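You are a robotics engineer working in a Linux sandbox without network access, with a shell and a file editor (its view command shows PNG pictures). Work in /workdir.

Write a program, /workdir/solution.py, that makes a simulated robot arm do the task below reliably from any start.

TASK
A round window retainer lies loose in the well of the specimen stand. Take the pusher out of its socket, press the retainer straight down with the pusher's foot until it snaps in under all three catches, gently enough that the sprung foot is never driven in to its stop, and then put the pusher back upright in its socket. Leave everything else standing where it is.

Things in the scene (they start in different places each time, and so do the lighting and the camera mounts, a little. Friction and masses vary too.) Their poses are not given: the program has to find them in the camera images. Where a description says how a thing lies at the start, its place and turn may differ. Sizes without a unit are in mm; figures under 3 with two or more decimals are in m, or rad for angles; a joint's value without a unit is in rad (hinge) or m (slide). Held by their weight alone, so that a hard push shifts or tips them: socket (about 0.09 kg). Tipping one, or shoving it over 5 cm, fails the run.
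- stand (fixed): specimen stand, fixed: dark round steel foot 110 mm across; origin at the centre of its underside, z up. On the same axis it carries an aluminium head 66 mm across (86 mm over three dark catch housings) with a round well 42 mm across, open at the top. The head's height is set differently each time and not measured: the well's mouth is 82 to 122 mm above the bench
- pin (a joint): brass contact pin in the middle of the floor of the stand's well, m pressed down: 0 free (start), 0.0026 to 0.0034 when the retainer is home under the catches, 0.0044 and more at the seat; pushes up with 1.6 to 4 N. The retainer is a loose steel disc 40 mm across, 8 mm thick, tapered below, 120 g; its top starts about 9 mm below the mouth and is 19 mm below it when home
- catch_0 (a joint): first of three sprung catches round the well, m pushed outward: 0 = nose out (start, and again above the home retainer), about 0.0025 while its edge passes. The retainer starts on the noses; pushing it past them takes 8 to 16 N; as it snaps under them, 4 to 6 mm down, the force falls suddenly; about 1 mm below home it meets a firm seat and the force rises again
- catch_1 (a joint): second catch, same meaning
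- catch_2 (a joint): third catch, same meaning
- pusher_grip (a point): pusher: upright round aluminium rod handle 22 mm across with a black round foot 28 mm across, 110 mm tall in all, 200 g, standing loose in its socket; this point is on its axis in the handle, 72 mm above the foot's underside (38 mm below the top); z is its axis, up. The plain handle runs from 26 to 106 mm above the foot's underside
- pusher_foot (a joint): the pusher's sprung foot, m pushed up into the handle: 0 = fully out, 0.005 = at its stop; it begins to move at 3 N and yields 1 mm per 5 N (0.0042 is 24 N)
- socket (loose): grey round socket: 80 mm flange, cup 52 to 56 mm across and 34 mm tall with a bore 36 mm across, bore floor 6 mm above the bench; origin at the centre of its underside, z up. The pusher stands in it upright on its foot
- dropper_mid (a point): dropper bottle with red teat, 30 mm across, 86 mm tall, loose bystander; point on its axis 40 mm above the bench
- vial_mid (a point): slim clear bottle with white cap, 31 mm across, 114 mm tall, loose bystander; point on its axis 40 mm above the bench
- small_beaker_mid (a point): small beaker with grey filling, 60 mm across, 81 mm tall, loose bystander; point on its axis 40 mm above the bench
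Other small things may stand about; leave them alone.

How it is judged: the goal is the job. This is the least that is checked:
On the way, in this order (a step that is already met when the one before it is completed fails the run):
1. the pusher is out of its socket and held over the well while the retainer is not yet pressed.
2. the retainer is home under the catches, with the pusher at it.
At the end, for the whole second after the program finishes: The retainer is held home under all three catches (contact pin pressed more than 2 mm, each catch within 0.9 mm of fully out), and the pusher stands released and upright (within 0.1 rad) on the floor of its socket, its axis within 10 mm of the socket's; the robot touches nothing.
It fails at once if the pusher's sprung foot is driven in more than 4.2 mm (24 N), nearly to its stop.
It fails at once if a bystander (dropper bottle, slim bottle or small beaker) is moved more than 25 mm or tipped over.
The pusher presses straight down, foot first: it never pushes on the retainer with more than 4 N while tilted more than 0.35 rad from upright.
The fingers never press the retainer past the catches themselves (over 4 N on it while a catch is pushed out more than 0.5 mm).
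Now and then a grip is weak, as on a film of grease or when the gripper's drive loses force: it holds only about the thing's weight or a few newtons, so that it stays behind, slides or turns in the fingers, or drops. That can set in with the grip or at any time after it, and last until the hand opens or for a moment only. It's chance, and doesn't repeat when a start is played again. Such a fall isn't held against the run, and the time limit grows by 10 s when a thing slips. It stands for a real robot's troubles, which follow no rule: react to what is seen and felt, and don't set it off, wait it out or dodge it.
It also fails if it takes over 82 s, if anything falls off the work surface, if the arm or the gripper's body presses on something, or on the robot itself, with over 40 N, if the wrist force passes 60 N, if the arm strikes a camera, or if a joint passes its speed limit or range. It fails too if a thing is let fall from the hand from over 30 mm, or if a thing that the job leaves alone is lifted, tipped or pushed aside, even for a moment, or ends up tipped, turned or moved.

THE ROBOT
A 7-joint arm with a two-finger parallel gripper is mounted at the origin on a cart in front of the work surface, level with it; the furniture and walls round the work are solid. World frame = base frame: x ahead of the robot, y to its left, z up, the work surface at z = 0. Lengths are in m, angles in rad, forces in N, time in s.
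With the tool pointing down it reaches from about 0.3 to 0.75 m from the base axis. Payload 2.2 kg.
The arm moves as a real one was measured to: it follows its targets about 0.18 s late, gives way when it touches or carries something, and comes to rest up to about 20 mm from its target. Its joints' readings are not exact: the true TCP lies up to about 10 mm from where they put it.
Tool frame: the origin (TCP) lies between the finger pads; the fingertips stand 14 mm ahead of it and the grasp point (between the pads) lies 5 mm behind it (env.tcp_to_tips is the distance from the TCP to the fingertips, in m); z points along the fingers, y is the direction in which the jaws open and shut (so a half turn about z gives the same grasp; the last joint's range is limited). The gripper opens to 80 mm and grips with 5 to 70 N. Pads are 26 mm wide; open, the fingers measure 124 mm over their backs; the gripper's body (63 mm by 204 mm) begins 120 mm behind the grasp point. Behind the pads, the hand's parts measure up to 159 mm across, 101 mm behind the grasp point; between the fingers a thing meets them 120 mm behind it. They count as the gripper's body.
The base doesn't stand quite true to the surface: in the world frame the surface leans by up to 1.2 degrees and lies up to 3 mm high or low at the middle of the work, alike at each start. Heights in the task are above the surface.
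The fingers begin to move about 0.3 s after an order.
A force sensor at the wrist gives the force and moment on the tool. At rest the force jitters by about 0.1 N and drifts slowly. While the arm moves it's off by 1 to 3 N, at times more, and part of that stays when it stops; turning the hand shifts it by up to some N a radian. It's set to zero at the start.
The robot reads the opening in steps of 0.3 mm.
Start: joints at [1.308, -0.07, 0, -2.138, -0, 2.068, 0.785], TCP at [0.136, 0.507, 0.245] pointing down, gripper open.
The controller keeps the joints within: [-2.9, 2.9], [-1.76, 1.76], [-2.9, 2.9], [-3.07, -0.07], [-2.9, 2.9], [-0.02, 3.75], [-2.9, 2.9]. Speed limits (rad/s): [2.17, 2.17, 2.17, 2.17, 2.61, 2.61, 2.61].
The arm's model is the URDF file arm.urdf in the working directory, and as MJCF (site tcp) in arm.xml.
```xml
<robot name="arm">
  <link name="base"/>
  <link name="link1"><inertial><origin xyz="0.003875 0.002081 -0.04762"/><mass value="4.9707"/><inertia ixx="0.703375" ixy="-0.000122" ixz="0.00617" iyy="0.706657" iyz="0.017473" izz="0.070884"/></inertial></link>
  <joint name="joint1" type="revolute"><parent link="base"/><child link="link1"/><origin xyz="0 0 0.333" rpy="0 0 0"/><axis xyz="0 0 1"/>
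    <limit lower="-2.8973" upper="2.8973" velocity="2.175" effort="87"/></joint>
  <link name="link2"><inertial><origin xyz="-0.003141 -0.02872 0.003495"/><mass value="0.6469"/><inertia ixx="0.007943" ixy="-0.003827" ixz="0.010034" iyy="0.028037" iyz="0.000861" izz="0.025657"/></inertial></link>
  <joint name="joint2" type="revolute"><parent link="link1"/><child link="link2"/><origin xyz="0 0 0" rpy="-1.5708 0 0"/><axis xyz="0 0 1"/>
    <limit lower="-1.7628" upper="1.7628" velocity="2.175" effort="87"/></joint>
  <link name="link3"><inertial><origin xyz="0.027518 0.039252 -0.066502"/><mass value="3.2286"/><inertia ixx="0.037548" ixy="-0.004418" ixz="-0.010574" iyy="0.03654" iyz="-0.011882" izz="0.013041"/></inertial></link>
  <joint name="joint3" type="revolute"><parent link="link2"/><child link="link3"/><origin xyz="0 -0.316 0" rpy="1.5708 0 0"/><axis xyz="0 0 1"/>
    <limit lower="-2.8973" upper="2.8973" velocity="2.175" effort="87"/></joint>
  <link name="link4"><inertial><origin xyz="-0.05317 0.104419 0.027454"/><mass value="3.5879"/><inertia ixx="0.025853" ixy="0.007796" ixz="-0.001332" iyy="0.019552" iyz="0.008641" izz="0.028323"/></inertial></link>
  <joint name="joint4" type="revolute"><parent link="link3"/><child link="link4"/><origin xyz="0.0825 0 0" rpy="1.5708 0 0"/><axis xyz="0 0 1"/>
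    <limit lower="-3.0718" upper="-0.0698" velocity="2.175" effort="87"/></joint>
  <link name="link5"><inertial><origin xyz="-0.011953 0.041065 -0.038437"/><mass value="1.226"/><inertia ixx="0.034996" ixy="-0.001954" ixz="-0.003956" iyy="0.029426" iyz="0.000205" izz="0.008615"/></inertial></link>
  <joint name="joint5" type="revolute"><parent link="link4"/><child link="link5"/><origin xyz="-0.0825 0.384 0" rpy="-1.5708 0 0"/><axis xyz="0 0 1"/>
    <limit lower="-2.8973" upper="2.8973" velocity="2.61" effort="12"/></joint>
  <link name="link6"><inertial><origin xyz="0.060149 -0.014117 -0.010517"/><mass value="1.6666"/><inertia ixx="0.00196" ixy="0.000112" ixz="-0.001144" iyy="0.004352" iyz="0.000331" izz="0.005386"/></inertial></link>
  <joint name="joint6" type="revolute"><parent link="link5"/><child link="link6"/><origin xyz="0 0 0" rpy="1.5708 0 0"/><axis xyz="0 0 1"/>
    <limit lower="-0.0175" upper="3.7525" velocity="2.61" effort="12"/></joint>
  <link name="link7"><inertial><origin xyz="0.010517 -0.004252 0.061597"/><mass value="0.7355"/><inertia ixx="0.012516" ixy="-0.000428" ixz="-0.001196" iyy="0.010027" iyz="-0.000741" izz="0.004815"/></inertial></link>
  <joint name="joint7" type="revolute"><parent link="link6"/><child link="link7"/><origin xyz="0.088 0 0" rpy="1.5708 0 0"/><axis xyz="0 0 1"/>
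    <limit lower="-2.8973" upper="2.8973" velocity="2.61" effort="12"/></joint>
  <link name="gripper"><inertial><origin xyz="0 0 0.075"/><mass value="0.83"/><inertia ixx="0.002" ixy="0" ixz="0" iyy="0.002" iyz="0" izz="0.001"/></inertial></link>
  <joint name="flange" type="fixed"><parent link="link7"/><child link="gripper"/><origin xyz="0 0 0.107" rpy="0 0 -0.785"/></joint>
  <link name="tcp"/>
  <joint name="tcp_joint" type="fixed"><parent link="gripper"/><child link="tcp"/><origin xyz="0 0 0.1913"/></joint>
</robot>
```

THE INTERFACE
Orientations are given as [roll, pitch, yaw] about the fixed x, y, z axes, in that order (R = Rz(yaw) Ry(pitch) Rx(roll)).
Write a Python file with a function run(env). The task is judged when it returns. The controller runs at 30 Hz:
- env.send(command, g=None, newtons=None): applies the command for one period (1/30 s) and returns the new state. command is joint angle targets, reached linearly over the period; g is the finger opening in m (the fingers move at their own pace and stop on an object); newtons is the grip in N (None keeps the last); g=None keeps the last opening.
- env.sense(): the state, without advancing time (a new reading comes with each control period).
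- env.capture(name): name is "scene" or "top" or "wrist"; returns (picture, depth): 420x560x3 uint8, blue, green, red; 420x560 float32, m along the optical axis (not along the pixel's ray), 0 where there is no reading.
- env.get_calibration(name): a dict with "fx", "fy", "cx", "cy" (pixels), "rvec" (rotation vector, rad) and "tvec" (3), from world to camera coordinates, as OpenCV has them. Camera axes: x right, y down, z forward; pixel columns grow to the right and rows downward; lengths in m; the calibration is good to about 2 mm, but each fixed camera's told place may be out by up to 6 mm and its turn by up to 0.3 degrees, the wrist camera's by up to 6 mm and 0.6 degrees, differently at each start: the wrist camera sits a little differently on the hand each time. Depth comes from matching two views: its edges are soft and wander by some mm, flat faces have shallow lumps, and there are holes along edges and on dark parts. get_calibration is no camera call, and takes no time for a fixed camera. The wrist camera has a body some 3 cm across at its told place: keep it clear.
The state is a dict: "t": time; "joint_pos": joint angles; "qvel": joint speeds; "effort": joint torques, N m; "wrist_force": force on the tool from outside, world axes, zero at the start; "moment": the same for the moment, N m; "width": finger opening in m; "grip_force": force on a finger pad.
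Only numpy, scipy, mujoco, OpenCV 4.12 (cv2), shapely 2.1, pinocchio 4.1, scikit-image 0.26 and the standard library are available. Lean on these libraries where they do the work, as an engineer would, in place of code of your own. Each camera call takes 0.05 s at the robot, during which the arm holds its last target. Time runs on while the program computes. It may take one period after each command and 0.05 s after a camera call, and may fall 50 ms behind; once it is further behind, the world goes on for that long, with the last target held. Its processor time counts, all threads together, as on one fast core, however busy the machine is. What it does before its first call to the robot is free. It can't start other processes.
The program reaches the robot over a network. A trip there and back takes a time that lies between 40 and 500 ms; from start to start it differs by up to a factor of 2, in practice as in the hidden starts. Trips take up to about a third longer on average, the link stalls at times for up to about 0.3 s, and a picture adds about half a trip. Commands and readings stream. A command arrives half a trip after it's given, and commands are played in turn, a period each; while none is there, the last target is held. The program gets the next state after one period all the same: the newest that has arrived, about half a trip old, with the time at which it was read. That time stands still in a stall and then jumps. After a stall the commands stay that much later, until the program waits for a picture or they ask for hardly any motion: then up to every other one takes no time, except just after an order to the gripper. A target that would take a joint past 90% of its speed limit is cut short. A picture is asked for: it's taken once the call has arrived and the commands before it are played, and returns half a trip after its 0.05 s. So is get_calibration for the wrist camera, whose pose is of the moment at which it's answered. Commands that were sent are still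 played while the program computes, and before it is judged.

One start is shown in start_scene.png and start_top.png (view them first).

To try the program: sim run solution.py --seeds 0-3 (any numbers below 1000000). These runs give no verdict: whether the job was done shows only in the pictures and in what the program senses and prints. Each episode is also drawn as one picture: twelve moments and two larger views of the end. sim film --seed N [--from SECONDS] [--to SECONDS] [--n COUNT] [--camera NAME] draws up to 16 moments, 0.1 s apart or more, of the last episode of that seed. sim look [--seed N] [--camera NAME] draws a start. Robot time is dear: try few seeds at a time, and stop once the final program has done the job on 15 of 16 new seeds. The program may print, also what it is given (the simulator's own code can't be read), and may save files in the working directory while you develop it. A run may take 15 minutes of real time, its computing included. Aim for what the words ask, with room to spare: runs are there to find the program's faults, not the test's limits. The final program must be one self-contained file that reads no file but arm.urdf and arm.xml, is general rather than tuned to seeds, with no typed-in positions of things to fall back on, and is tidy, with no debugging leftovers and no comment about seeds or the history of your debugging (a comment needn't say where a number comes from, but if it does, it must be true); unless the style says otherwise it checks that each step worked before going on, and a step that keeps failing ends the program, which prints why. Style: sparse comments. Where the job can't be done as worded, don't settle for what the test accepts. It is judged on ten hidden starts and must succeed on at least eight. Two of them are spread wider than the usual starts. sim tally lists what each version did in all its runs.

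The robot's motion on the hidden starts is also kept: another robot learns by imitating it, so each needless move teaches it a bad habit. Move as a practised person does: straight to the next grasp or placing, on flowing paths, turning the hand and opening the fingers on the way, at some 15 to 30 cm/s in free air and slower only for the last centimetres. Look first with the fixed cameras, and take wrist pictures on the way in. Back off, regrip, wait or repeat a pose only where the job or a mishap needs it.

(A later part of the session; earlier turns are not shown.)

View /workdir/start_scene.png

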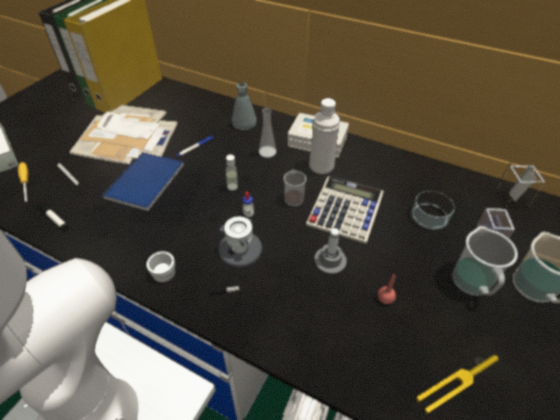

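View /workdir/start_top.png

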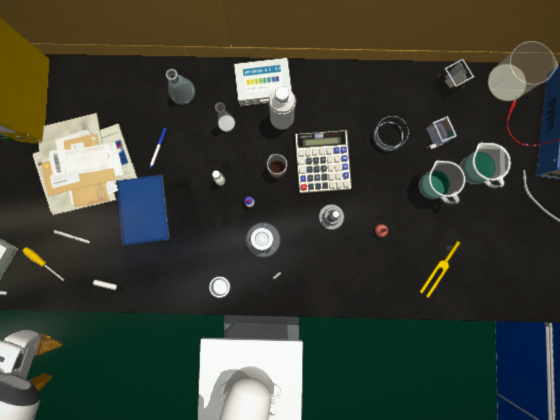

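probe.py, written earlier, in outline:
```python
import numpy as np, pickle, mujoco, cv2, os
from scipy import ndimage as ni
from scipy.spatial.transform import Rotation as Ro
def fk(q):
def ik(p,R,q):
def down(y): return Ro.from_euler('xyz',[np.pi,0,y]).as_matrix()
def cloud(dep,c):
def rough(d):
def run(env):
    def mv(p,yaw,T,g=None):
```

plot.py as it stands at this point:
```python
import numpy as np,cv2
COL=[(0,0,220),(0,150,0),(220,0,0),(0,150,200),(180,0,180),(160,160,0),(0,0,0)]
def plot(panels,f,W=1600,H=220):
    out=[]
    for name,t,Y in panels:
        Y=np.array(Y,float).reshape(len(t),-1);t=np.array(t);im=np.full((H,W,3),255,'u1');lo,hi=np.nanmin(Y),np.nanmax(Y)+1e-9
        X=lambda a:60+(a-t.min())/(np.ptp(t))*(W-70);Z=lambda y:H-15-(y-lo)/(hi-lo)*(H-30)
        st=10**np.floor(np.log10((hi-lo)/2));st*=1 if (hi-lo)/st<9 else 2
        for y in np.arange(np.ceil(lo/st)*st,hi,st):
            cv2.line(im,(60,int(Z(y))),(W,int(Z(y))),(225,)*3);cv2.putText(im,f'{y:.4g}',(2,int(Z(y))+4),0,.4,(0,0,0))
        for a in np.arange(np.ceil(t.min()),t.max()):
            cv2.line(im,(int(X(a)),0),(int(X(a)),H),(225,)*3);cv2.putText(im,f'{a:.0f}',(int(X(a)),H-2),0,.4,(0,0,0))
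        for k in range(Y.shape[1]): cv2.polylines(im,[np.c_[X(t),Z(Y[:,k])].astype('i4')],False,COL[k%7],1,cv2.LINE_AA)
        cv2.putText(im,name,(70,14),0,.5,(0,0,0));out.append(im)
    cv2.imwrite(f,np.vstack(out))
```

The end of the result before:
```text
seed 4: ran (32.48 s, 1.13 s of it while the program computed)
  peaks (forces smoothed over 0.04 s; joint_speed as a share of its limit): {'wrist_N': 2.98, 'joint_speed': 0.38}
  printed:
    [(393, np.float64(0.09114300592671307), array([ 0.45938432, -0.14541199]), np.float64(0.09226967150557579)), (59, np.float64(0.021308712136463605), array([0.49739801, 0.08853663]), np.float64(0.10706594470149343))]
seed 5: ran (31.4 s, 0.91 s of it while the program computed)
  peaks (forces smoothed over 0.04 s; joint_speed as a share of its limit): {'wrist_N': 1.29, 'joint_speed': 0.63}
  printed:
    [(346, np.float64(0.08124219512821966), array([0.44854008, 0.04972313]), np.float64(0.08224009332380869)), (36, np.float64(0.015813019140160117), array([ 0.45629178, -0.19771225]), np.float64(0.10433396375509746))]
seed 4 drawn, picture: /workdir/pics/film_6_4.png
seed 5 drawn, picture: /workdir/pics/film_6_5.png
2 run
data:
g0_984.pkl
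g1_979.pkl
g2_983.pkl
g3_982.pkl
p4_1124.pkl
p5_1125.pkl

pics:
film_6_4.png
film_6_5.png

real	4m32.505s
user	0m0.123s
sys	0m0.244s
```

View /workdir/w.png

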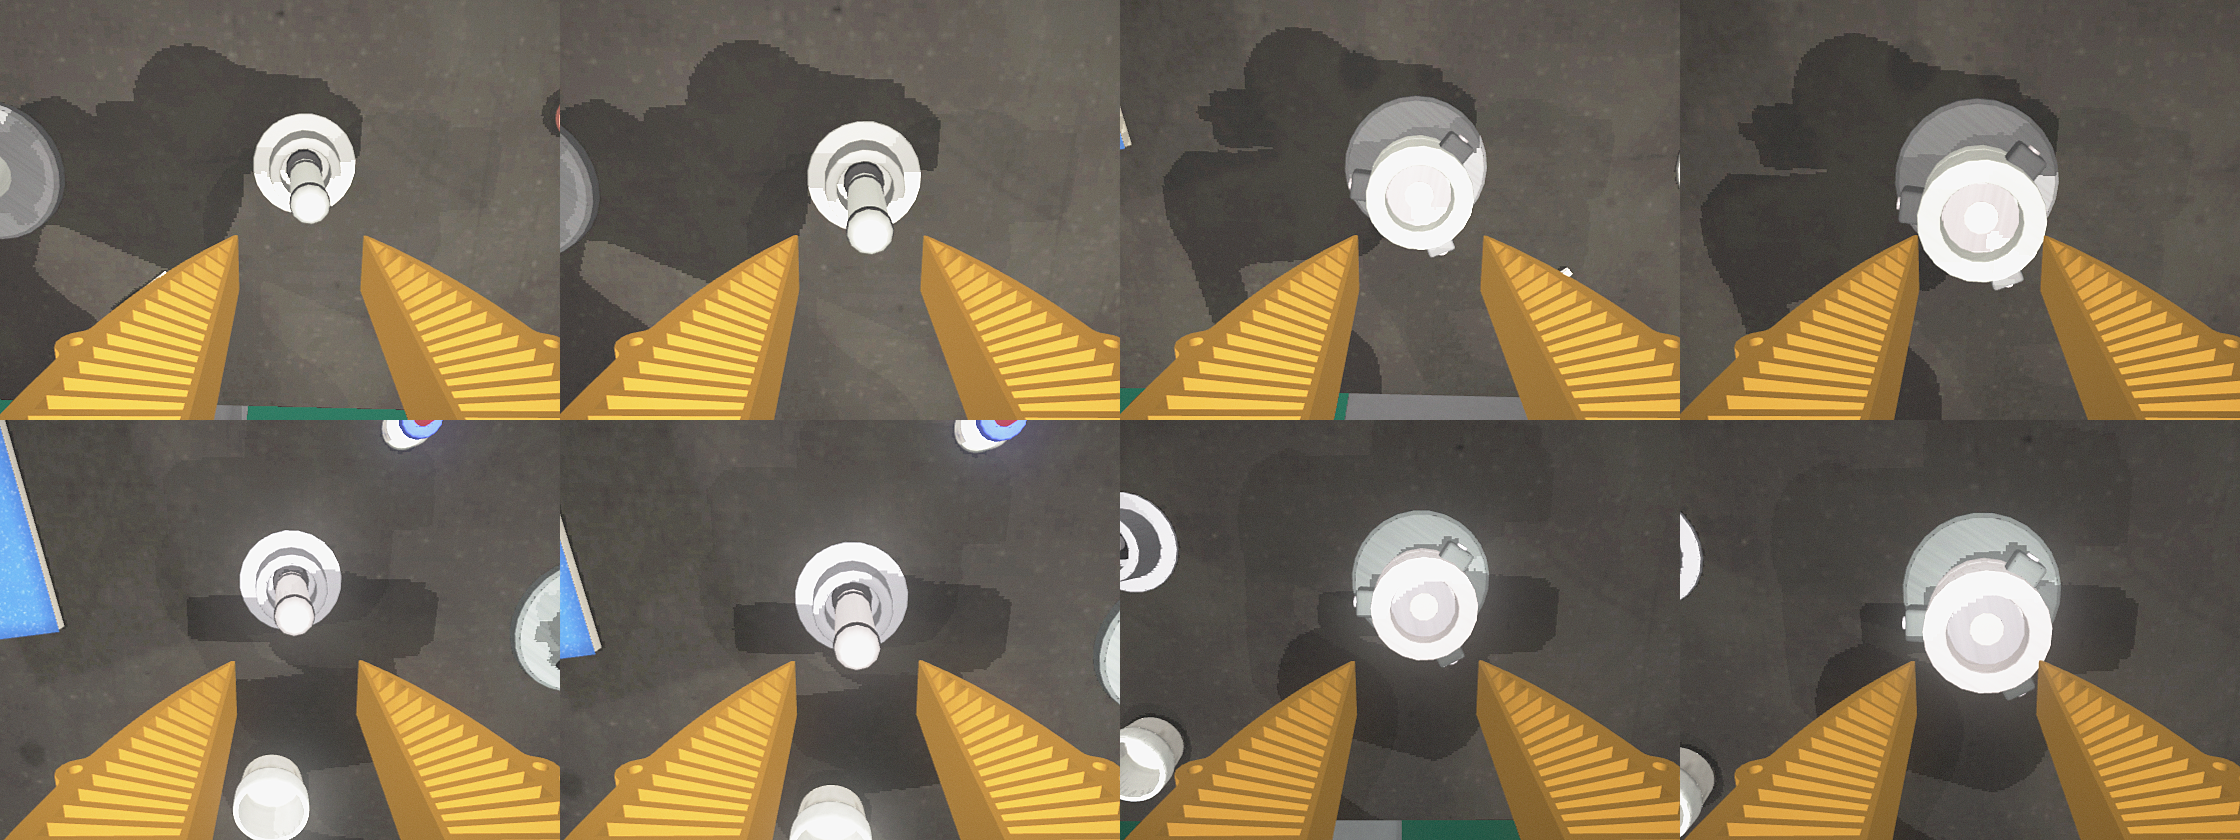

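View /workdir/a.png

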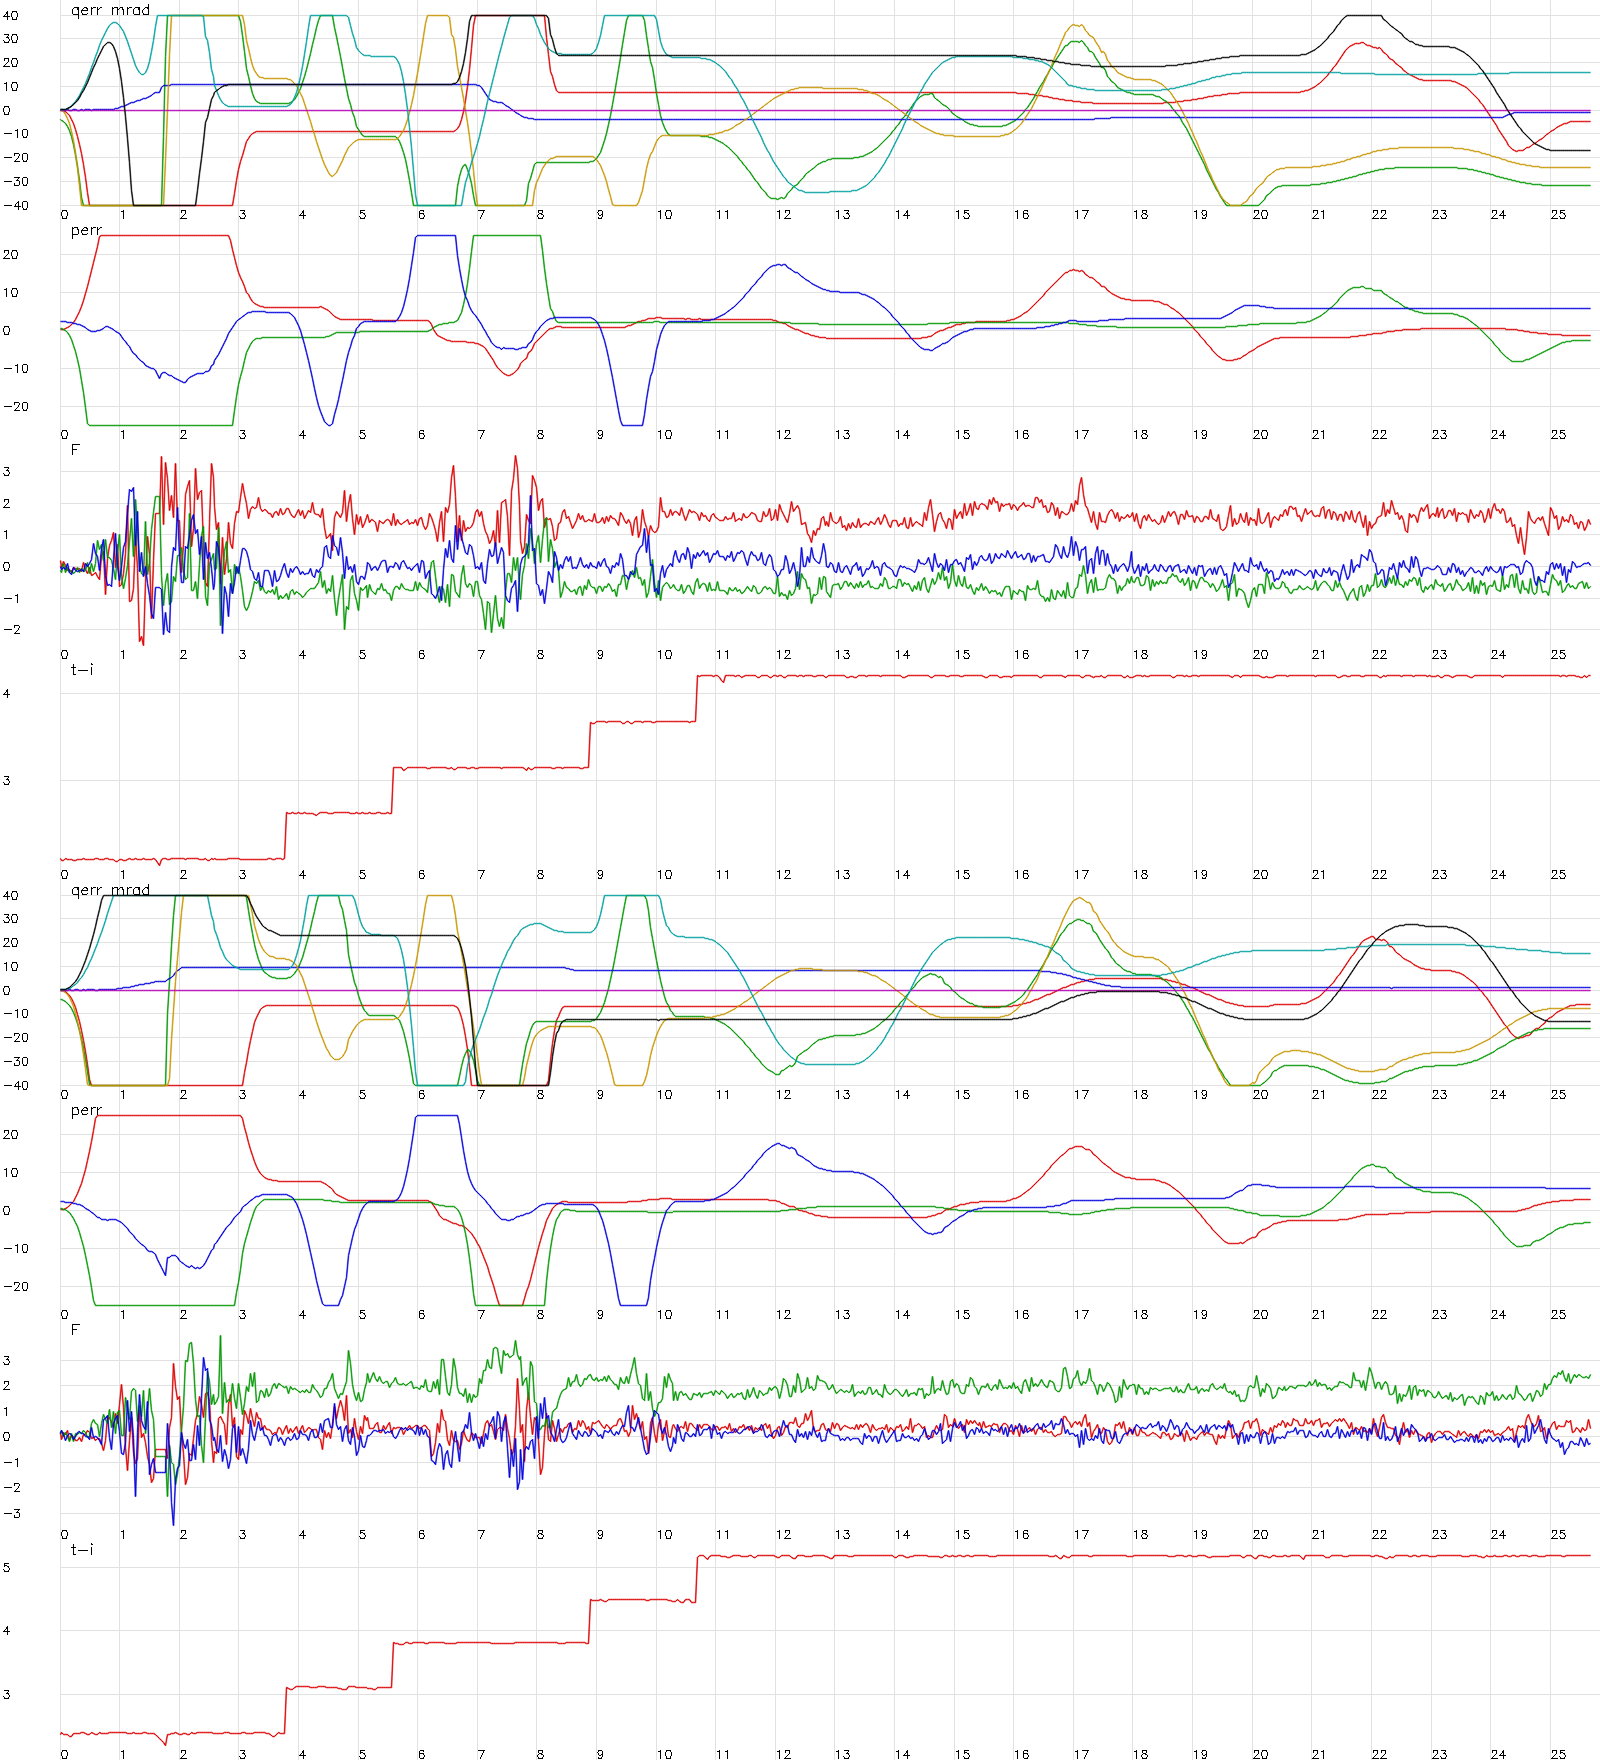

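```bash
cd /workdir; cat > a2.py <<'E'
import pickle,glob,numpy as np,cv2
from probe import *
from plot import plot
np.set_printoptions(precision=2,suppress=True,linewidth=160)
P=[]
for f in sorted(glob.glob('data/p*')):
    d=pickle.load(open(f,'rb'));L=d['log']
    qc=np.array([q for q,s in L]);q=np.array([s['joint_pos'] for q,s in L]);v=np.array([s['qvel'] for q,s in L]);tau=np.array([s['effort'] for q,s in L])
    G=[];Js=[]
    for a in q:
        Js.append(fk(a)[2]);D.qvel[:]=0;mujoco.mj_forward(m,D);G.append(D.qfrc_bias.copy())
    r=tau-G;Js=np.array(Js)
    best=[]
    for lag in np.arange(0,14,.5):
        i=np.arange(len(q));e=np.array([np.interp(i-lag,i,qc[:,k]) for k in range(7)]).T-q
        A=[];b=[]
        for k in range(120,len(q)):
            J=Js[k];A.append(np.c_[np.diag(e[k]),J.T*(J@e[k]),-np.diag(v[k]),-J.T*(J@v[k]),np.eye(7)]);b.append(r[k])
        A=np.vstack(A);b=np.concatenate(b);w=np.ones(len(b))
        for _ in range(5):
            x=np.linalg.lstsq(A*w[:,None],b*w,rcond=None)[0];w=1/np.sqrt(1+((A@x-b)/.05)**2)
        best.append((np.abs(A@x-b).mean(),lag,x))
    print([round(b[0],3) for b in best]);c,lag,x=min(best,key=lambda b:b[0]);print(c,lag,'\n',x[:7],x[7:13],'\n',x[13:20],x[20:26],'\n',x[26:])
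    P+=[('r',i/30,r),('v',i/30,np.clip(v,-.1,.1))]
    for k in range(7):
        print(k,[ (round(np.median(r[s,k]),2),round(r[s,k].std(),2)) if s.sum()>3 else None for s in [(v[:,k]>a)&(v[:,k]<b) for a,b in[(-.4,-.1),(-.1,-.03),(-.03,-.005),(.005,.03),(.03,.1),(.1,.4)]]].__repr__().replace('np.float64',''))
plot(P,'a.png',H=350)
E
python3 a2.py
```

View /workdir/a.png

```text
[np.float64(0.193), np.float64(0.187), np.float64(0.179), np.float64(0.17), np.float64(0.161), np.float64(0.152), np.float64(0.142), np.float64(0.133), np.float64(0.123), np.float64(0.113), np.float64(0.103), np.float64(0.093), np.float64(0.082), np.float64(0.073), np.float64(0.064), np.float64(0.057), np.float64(0.055), np.float64(0.056), np.float64(0.06), np.float64(0.065), np.float64(0.072), np.float64(0.077), np.float64(0.082), np.float64(0.086), np.float64(0.091), np.float64(0.094), np.float64(0.097), np.float64(0.099)]
0.05457402859201752 8.0 
 [  36.92   39.25   62.95   41.9  -835.24   23.27   14.17] [144.49 314.22 353.4    4.52   8.74   9.79] 
 [  3.56   7.09 -16.01   8.14   1.12   1.88   1.36] [ 9.57 30.74 30.72  0.58  2.15 -0.87] 
 [-0.12  0.12 -0.1  -0.08 -0.01 -0.01 -0.09]
0 [((-1.5), (0.89)), ((-0.59), (0.43)), ((-0.56), (0.18)), ((0.87), (0.36)), ((0.92), (0.47)), ((-0.53), (1.9))]
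1 [((-2.61), (1.39)), ((-2.24), (0.9)), ((-2.16), (0.41)), ((-0.48), (0.32)), ((-0.43), (0.63)), ((-0.7), (1.07))]
2 [None, None, ((-1.14), (0.5)), ((1.36), (0.83)), None, None]
3 [((-0.29), (0.27)), ((-0.14), (0.33)), ((-0.17), (0.29)), ((1.58), (0.49)), ((1.59), (0.43)), ((1.49), (0.52))]
4 [None, None, None, None, None, None]
5 [((-0.66), (0.04)), None, ((-0.68), (0.02)), ((0.91), (0.03)), ((0.91), (0.04)), ((0.89), (0.05))]
6 [((-0.39), (0.05)), None, None, ((0.44), (0.02)), ((0.44), (0.02)), ((0.41), (0.05))]
[np.float64(0.226), np.float64(0.221), np.float64(0.215), np.float64(0.21), np.float64(0.203), np.float64(0.197), np.float64(0.19), np.float64(0.182), np.float64(0.174), np.float64(0.165), np.float64(0.156), np.float64(0.146), np.float64(0.135), np.float64(0.124), np.float64(0.111), np.float64(0.099), np.float64(0.086), np.float64(0.075), np.float64(0.065), np.float64(0.058), np.float64(0.055), np.float64(0.057), np.float64(0.061), np.float64(0.067), np.float64(0.074), np.float64(0.08), np.float64(0.087), np.float64(0.092)]
0.05535972163600156 10.0 
 [ 63.01  40.93  27.37  40.41 630.54  23.95  10.78] [142.26 178.78 348.77   5.95   7.72  14.25] 
 [ 7.99  8.   -8.73  7.45  3.71  1.98  1.09] [14.68 17.53 30.92  0.49  1.77 -1.35] 
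 [ 0.19  0.1   0.22 -0.01 -0.02  0.01 -0.09]
0 [((-1.15), (1.83)), ((-0.66), (0.63)), ((-0.61), (0.31)), ((0.84), (0.11)), ((0.88), (0.07)), None]
1 [((-2.44), (0.81)), ((-2.35), (0.74)), ((-2.32), (0.29)), ((-0.51), (0.31)), ((-0.42), (0.63)), ((-0.48), (0.52))]
2 [None, None, ((-1.17), (1.28)), ((0.68), (0.02)), None, None]
3 [((-0.19), (0.22)), ((-0.11), (0.28)), ((-0.16), (0.19)), ((1.62), (0.35)), ((1.65), (0.43)), ((1.68), (0.39))]
4 [None, None, None, None, None, None]
5 [((-0.65), (0.04)), None, ((-0.63), (0.03)), ((0.89), (0.02)), ((0.89), (0.04)), ((0.88), (0.04))]
6 [((-0.42), (0.05)), None, None, ((0.44), (0.03)), ((0.48), (0.03)), ((0.45), (0.03))]
```

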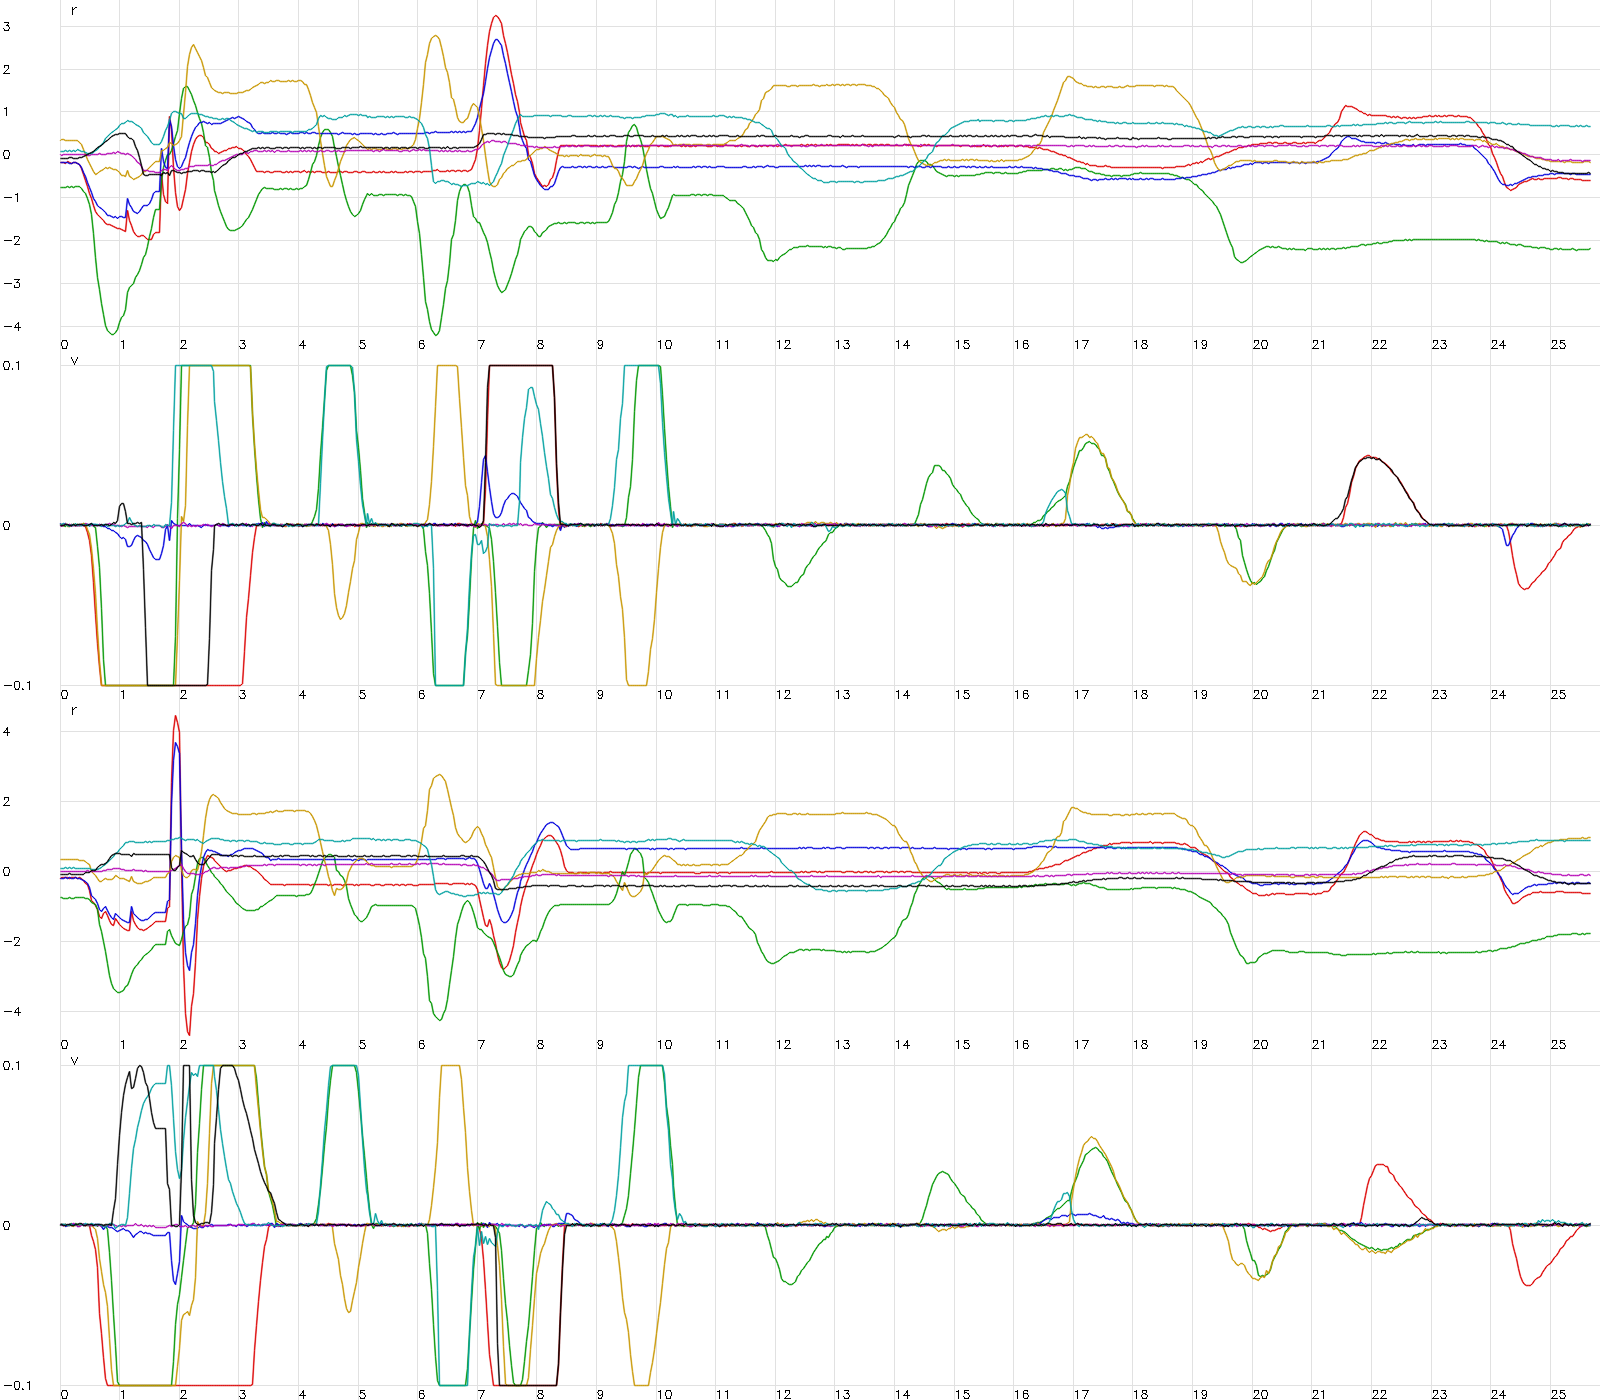

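```bash
cd /workdir; cat > a3.py <<'E'
import pickle,glob,numpy as np,cv2
from probe import *
np.set_printoptions(precision=2,suppress=True,linewidth=160)
for f in sorted(glob.glob('data/p*')):
    d=pickle.load(open(f,'rb'));L=d['log']
    qc=np.array([q for q,s in L]);q=np.array([s['joint_pos'] for q,s in L]);v=np.array([s['qvel'] for q,s in L]);tau=np.array([s['effort'] for q,s in L])
    G=[];Js=[];Z=[]
    for a in q:
        p,R,J=fk(a);Js.append(J);Z.append(R[:,2]);D.qvel[:]=0;mujoco.mj_forward(m,D);G.append(D.qfrc_bias.copy())
    r=tau-G;Js=np.array(Js)
    for off in(0.15,.1913,.23):
      best=[]
      for lag in np.arange(6,12,.25):
        i=np.arange(len(q));e=np.array([np.interp(i-lag,i,qc[:,k]) for k in range(7)]).T-q
        A=[];b=[]
        for k in range(120,len(q)):
            J=Js[k].copy();J[:3]+=np.cross(J[3:].T,-off*Z[k]).T
            S=np.kron(np.eye(2),np.ones((3,1)))
            A.append(np.c_[np.diag(e[k]),(J.T*(J@e[k]))@S,-np.diag(v[k]),-(J.T*(J@v[k]))@S,np.eye(7)]);b.append(r[k])
        A=np.vstack(A);b=np.concatenate(b);w=np.ones(len(b))
        for _ in range(5):
            x=np.linalg.lstsq(A*w[:,None],b*w,rcond=None)[0];w=1/np.sqrt(1+((A@x-b)/.05)**2)
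        best.append((np.abs(A@x-b).mean(),lag,x))
      c,lag,x=min(best,key=lambda b:b[0]);print(off,c,lag,'\n',x[:9],'\n',x[9:18],'\n',x[18:])
E
python3 a3.py
cat > a4.py <<'E'
import pickle,glob,numpy as np,cv2
from probe import *
from scipy.optimize import least_squares
np.set_printoptions(precision=1,suppress=True,linewidth=160)
rows=[]
for f in sorted(glob.glob('data/p*')):
    d=pickle.load(open(f,'rb'));row=[]
    for k,((im,dep),s,c) in enumerate(d['pics']):
        W=cloud(dep,c);p,R,_=fk(s['joint_pos']);hsv=cv2.cvtColor(im,cv2.COLOR_BGR2HSV)
        P=W[(dep>0)&(hsv[...,1]<80)&(np.hypot(*(W[...,:2]-p[:2]).transpose(2,0,1))<.08)]
        zt=np.percentile(P[:,2],99.5);T=P[P[:,2]>zt-.004];xy=(np.percentile(T[:,:2],2,0)+np.percentile(T[:,:2],98,0))/2
        print(xy*1e3,zt*1e3,p*1e3)
        r=np.hypot(*(P[:,:2]-xy).T);img=np.zeros((720,420,3),'u1')
        for g in range(0,150,10): cv2.line(img,(g*5,0),(g*5,720),(60,60,60));cv2.line(img,(0,650-g*5),(420,650-g*5),(60,60,60))
        img[(650-P[:,2]*5e3).astype(int).clip(0,719),(r*5e3).astype(int).clip(0,419)]=255;row.append(img)
    rows.append(np.hstack(row))
cv2.imwrite('w.png',np.vstack(rows))
d=pickle.load(open(sorted(glob.glob('data/p*'))[0],'rb'))
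o=[]
for k in(1,3):
    im,dep=d['pics'][k][0];sl=np.s_[90:310,200:400];lo=dep[sl][dep[sl]>0].min()
    z=cv2.applyColorMap(np.clip((dep-.2)/.15*255,0,255).astype('u1'),cv2.COLORMAP_TURBO); z[dep==0]=0
    o.append(cv2.resize(np.hstack([im[sl],z[sl]]),None,fx=3,fy=3,interpolation=cv2.INTER_CUBIC))
cv2.imwrite('a.png',np.vstack(o))
E
python3 a4.py
```

View /workdir/w.png

View /workdir/a.png

```text
0.15 0.036023203670502164 8.25 
 [ 36.13  34.42  56.23  22.58  68.05  24.6   10.81 386.07  13.92] 
 [ 3.22  6.73 -4.4   4.88  1.79  1.94  0.93 33.71  1.73] 
 [-0.08  0.15 -0.09 -0.15 -0.01  0.02 -0.09]
0.1913 0.02701209013721432 8.0 
 [ 36.41  29.38  55.75  25.27 404.58  24.94  10.32 395.56  14.75] 
 [ 4.1   6.43  2.5   5.31 -1.95  2.    0.96 37.18  1.43] 
 [-0.07  0.13 -0.09 -0.07  0.   -0.   -0.09]
0.23 0.03612878174407214 8.0 
 [ 36.88  24.88  55.1   27.59 687.87  24.57   9.93 396.05  15.43] 
 [ 4.17  6.06  3.07  5.26 -4.16  1.8   0.91 37.26  1.27] 
 [-0.06  0.12 -0.08 -0.01  0.01 -0.03 -0.09]
0.15 0.044575387866332826 10.5 
 [ 42.72  34.1   47.09  23.98 113.52  23.71   9.5  382.56  15.6 ] 
 [ 4.83  6.16  2.5   5.08  0.75  1.85  0.87 35.84  1.8 ] 
 [-0.03  0.17 -0.03 -0.14 -0.01 -0.01 -0.09]
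0.1913 0.03281382959542943 10.5 
 [  41.98   28.98   46.24   26.12 -111.03   24.25    9.04  395.48   16.14] 
 [ 4.83  5.91  4.12  4.85 -1.26  1.75  0.83 36.67  1.91] 
 [-0.05  0.15 -0.03 -0.06 -0.   -0.02 -0.09]
0.23 0.04057350593069743 10.25 
 [  42.57   24.01   45.22   28.48 -516.02   24.22    8.65  396.74   16.57] 
 [ 5.14  5.23  5.42  4.63 -2.93  1.8   0.85 39.19  2.09] 
 [-0.05  0.13 -0.03 -0.    0.01 -0.04 -0.09]
[ 459.5 -189.2] 119.32051496631476 [ 450.4 -195.7  185.4]
[ 465.5 -203.4] 118.89594859663612 [ 453.7 -197.3  147.8]
[457.8  43.5] 95.88724170114668 [447.8  47.9 189. ]
[457.6  44.3] 95.51763060567484 [445.6  47.7 139.9]
[507.4  86.1] 117.58744581008442 [489.9  85.8 186. ]
[508.7  85.9] 117.27407997205287 [495.   86.6 147.8]
[ 471.9 -151.4] 102.81409858925399 [ 457.4 -145.1  200.7]
[ 472.4 -150.9] 102.54299702584551 [ 456.7 -144.9  150. ]
```

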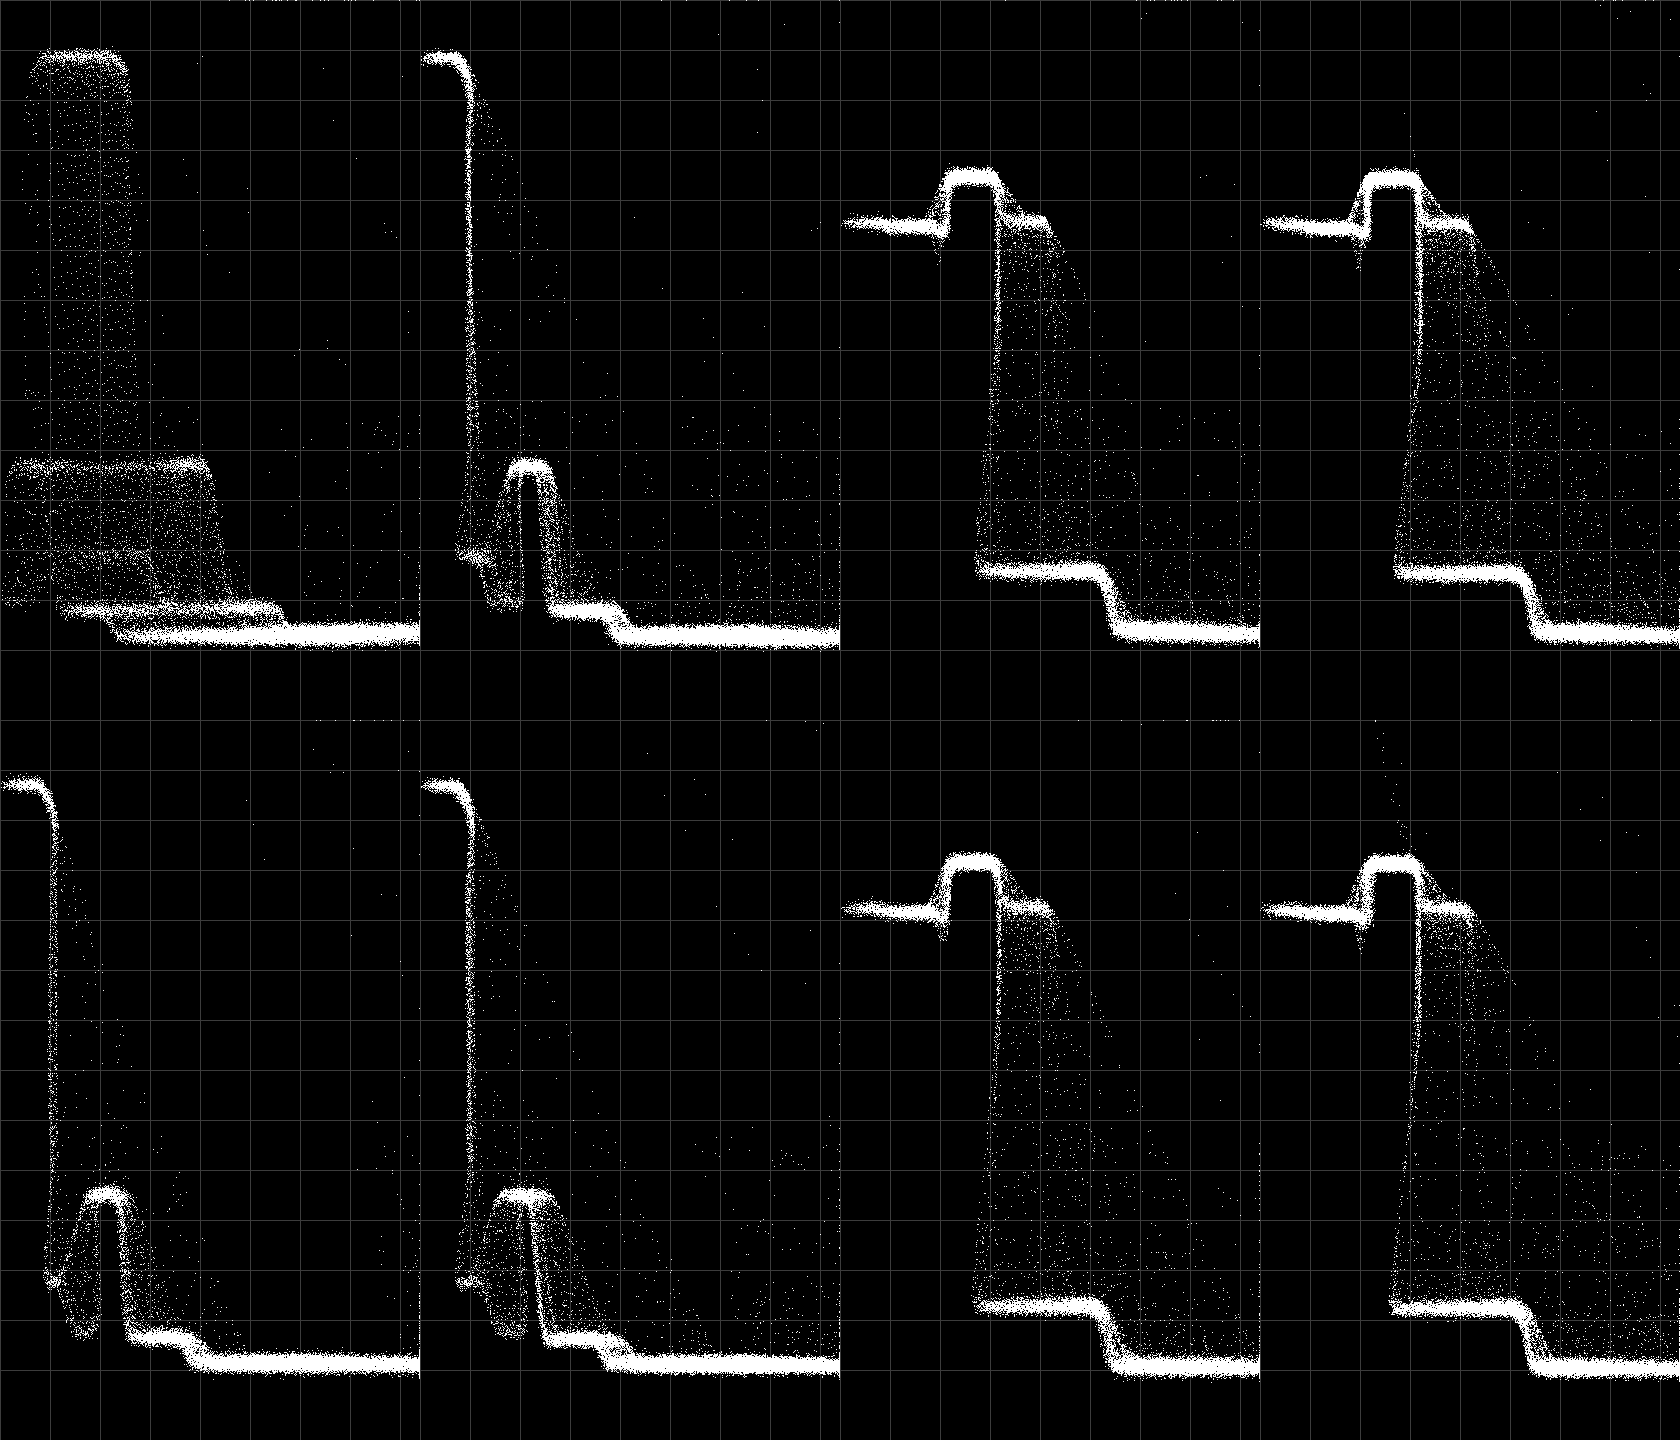

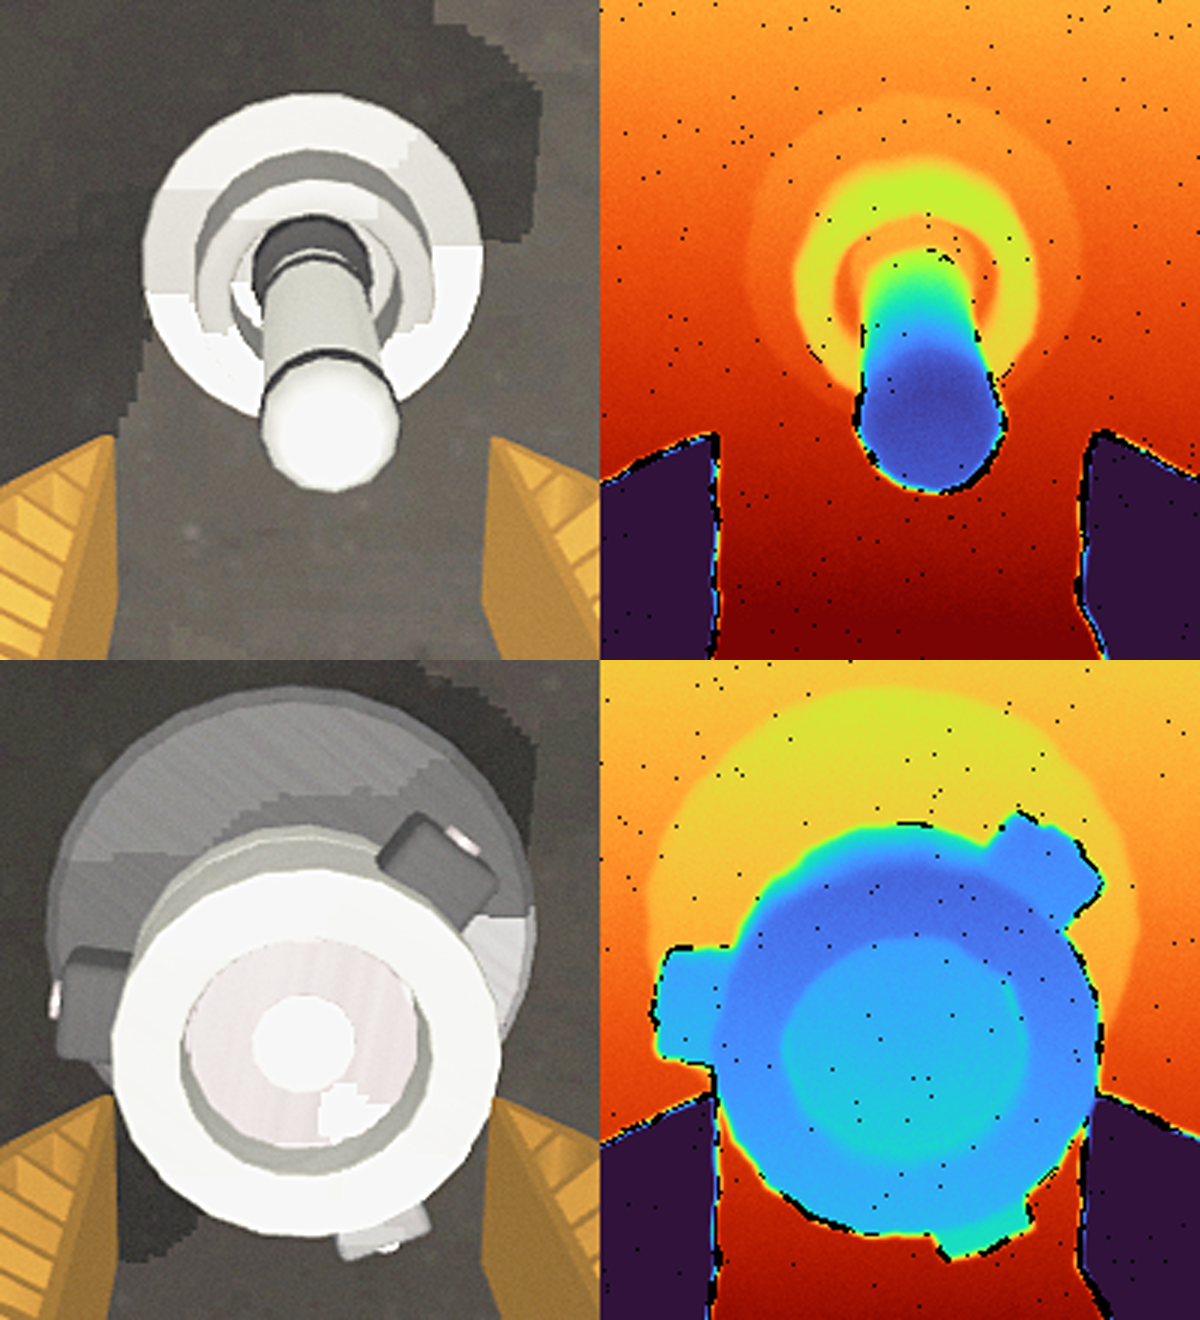

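```bash
cd /workdir; cat > a5.py <<'E'
import pickle,glob,numpy as np,cv2,sys
from probe import *
np.set_printoptions(precision=3,suppress=True,linewidth=160)
A=[];b=[];JJ=[]
for f in sorted(glob.glob('data/p*')):
    d=pickle.load(open(f,'rb'));L=d['log']
    t=np.array([s['t'] for q,s in L]);q=np.array([s['joint_pos'] for q,s in L]);v=np.array([s['qvel'] for q,s in L]);tau=np.array([s['effort'] for q,s in L])
    for k in range(2,len(t)-2):
        if not(.05<t[k+1]-t[k-1]<.09):continue
        a=(v[k+1]-v[k-1])/(t[k+1]-t[k-1])
        if abs(a).max()>2: continue
        p,R,J=fk(q[k]);D.qvel[:]=v[k];mujoco.mj_forward(m,D);M=np.zeros((7,7));mujoco.mj_fullM(m,M,D.qM) if hasattr(D,'qM') else mujoco.mj_fullM(m,D,M)
        r=tau[k]-D.qfrc_bias-M@a
        for j in range(7):
            if abs(v[k-1:k+2,j]).min()>.006:
                e=np.eye(7)[j]
                A.append(np.r_[e*np.sign(v[k,j]),e,J[2,j],J[3:,j]@np.cross(R[:,0],[0,0,1]),(M@a)[j],v[k,j]]);b.append(r[j]);JJ.append(j)
A=np.array(A);b=np.array(b);JJ=np.array(JJ);w=np.ones(len(b))
for _ in range(8):
    x=np.linalg.lstsq(A*w[:,None],b*w,rcond=None)[0];w=1/np.sqrt(1+((A@x-b)/.05)**2)
print(x[:7],x[7:14],x[14:]);print([(np.sum(JJ==j),np.median(abs(A@x-b)[JJ==j]).round(3)) for j in range(7)])
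# finger edges
for f in sorted(glob.glob('data/*pkl')):
    d=pickle.load(open(f,'rb'));d=d.get('d',d)
    (im,dep),c=d['wrist'];p,R,_=fk(d['s']['joint_pos']);P=(cloud(dep,c)-p)@R*1e3;o=(cloud(dep*0,c)[0,0]-p)@R*1e3;ray=(cloud(dep*0+1,c)-p)@R*1e3-o
    hsv=cv2.cvtColor(im,cv2.COLOR_BGR2HSV);mk=(hsv[...,0]>10)&(hsv[...,0]<30)&(hsv[...,1]>100)
    ok=(cv2.erode(mk.astype('u1'),np.ones((5,5)))>0)&(dep>0)&(dep<.25);Q=P[ok];Q=Q[(Q[:,2]>-50)&(Q[:,2]<5)]
    out=[]
    for sg in(-1,1):
        S=Q[Q[:,1]*sg>0];y=np.median(S[S[:,0]<np.percentile(S[:,0],25),1]);xs=np.percentile(S[abs(S[:,1]-y)>3,0],75)
        far=[]
        for row in range(320,380):
            us=np.nonzero(mk[row])[0];u=us[us<290].max() if sg<0 else us[us>290].min()
            r=ray[row,u];far.append((o+r*(y-o[1])/r[1])[0])
        out+=[y,xs,np.median(far),(xs-np.median(far))/2]
    print(np.round(out,1))
E
python3 a5.py; python3 -c "import mujoco;print(mujoco.__version__)"
```

```text
3.10.0
Traceback (most recent call last):
  File "/workdir/a5.py", line 12, in <module>
    p,R,J=fk(q[k]);D.qvel[:]=v[k];mujoco.mj_forward(m,D);M=np.zeros((7,7));mujoco.mj_fullM(m,M,D.qM) if hasattr(D,'qM') else mujoco.mj_fullM(m,D,M)
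                                                                           ~~~~~~~~~~~~~~~^^^^^^^^^^
TypeError: mj_fullM(): incompatible function arguments. The following argument types are supported:
    1. (m: mujoco._structs.MjModel, d: mujoco._structs.MjData, dst: typing.Annotated[numpy.typing.NDArray[numpy.float64], "[m, n]", "flags.writeable", "flags.c_contiguous"]) -> None

Invoked with: <mujoco._structs.MjModel object at 0x7f8e45d7bd70>, array([[0., 0., 0., 0., 0., 0., 0.],
       [0., 0., 0., 0., 0., 0., 0.],
       [0., 0., 0., 0., 0., 0., 0.],
       [0., 0., 0., 0., 0., 0., 0.],
       [0., 0., 0., 0., 0., 0., 0.],
       [0., 0., 0., 0., 0., 0., 0.],
       [0., 0., 0., 0., 0., 0., 0.]]), array([ 1.502,  2.278, -0.025,  1.461, -0.023,  1.297,  1.125, -0.01 , -0.983, -0.008,  0.072,  0.023,  0.026, -0.016,  0.028,  0.107, -0.   ,  0.185,  0.002,
       -0.13 ,  0.002,  0.031, -0.002,  0.002, -0.002, -0.01 ,  0.001, -0.01 ])
```

```bash
cd /workdir; sed -i 's/mujoco.mj_fullM(m,M,D.qM) if hasattr(D,.qM.) else //' a5.py; python3 a5.py
```

```text
[0.798 0.95  0.72  0.908 0.    0.749 0.393] [ 0.138  0.628  0.003 -1.07   0.    -0.582  0.042] [3.304 0.453 0.027 0.178]
[(np.int64(297), np.float64(0.03)), (np.int64(464), np.float64(0.035)), (np.int64(40), np.float64(0.04)), (np.int64(375), np.float64(0.022)), (np.int64(0), np.float64(nan)), (np.int64(218), np.float64(0.014)), (np.int64(163), np.float64(0.019))]
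[-39.8  12.  -12.9  12.5  40.1  12.1 -13.   12.5]
[-38.2   8.5 -16.4  12.4  41.9   8.6 -16.6  12.6]
[-44.1   9.1 -16.2  12.7  36.    9.4 -15.7  12.5]
[-39.2   7.4 -17.5  12.4  40.9   7.  -18.2  12.6]
[-38.4  16.3  -8.4  12.4  41.2  15.7  -9.4  12.5]
[-39.8  12.6 -12.4  12.5  40.1  13.3 -11.9  12.6]
numpy/_core/fromnumeric.py:3860: RuntimeWarning: Mean of empty slice.
  return _methods._mean(a, axis=axis, dtype=dtype,
numpy/_core/_methods.py:144: RuntimeWarning: invalid value encountered in scalar divide
  ret = ret.dtype.type(ret / rcount)
```

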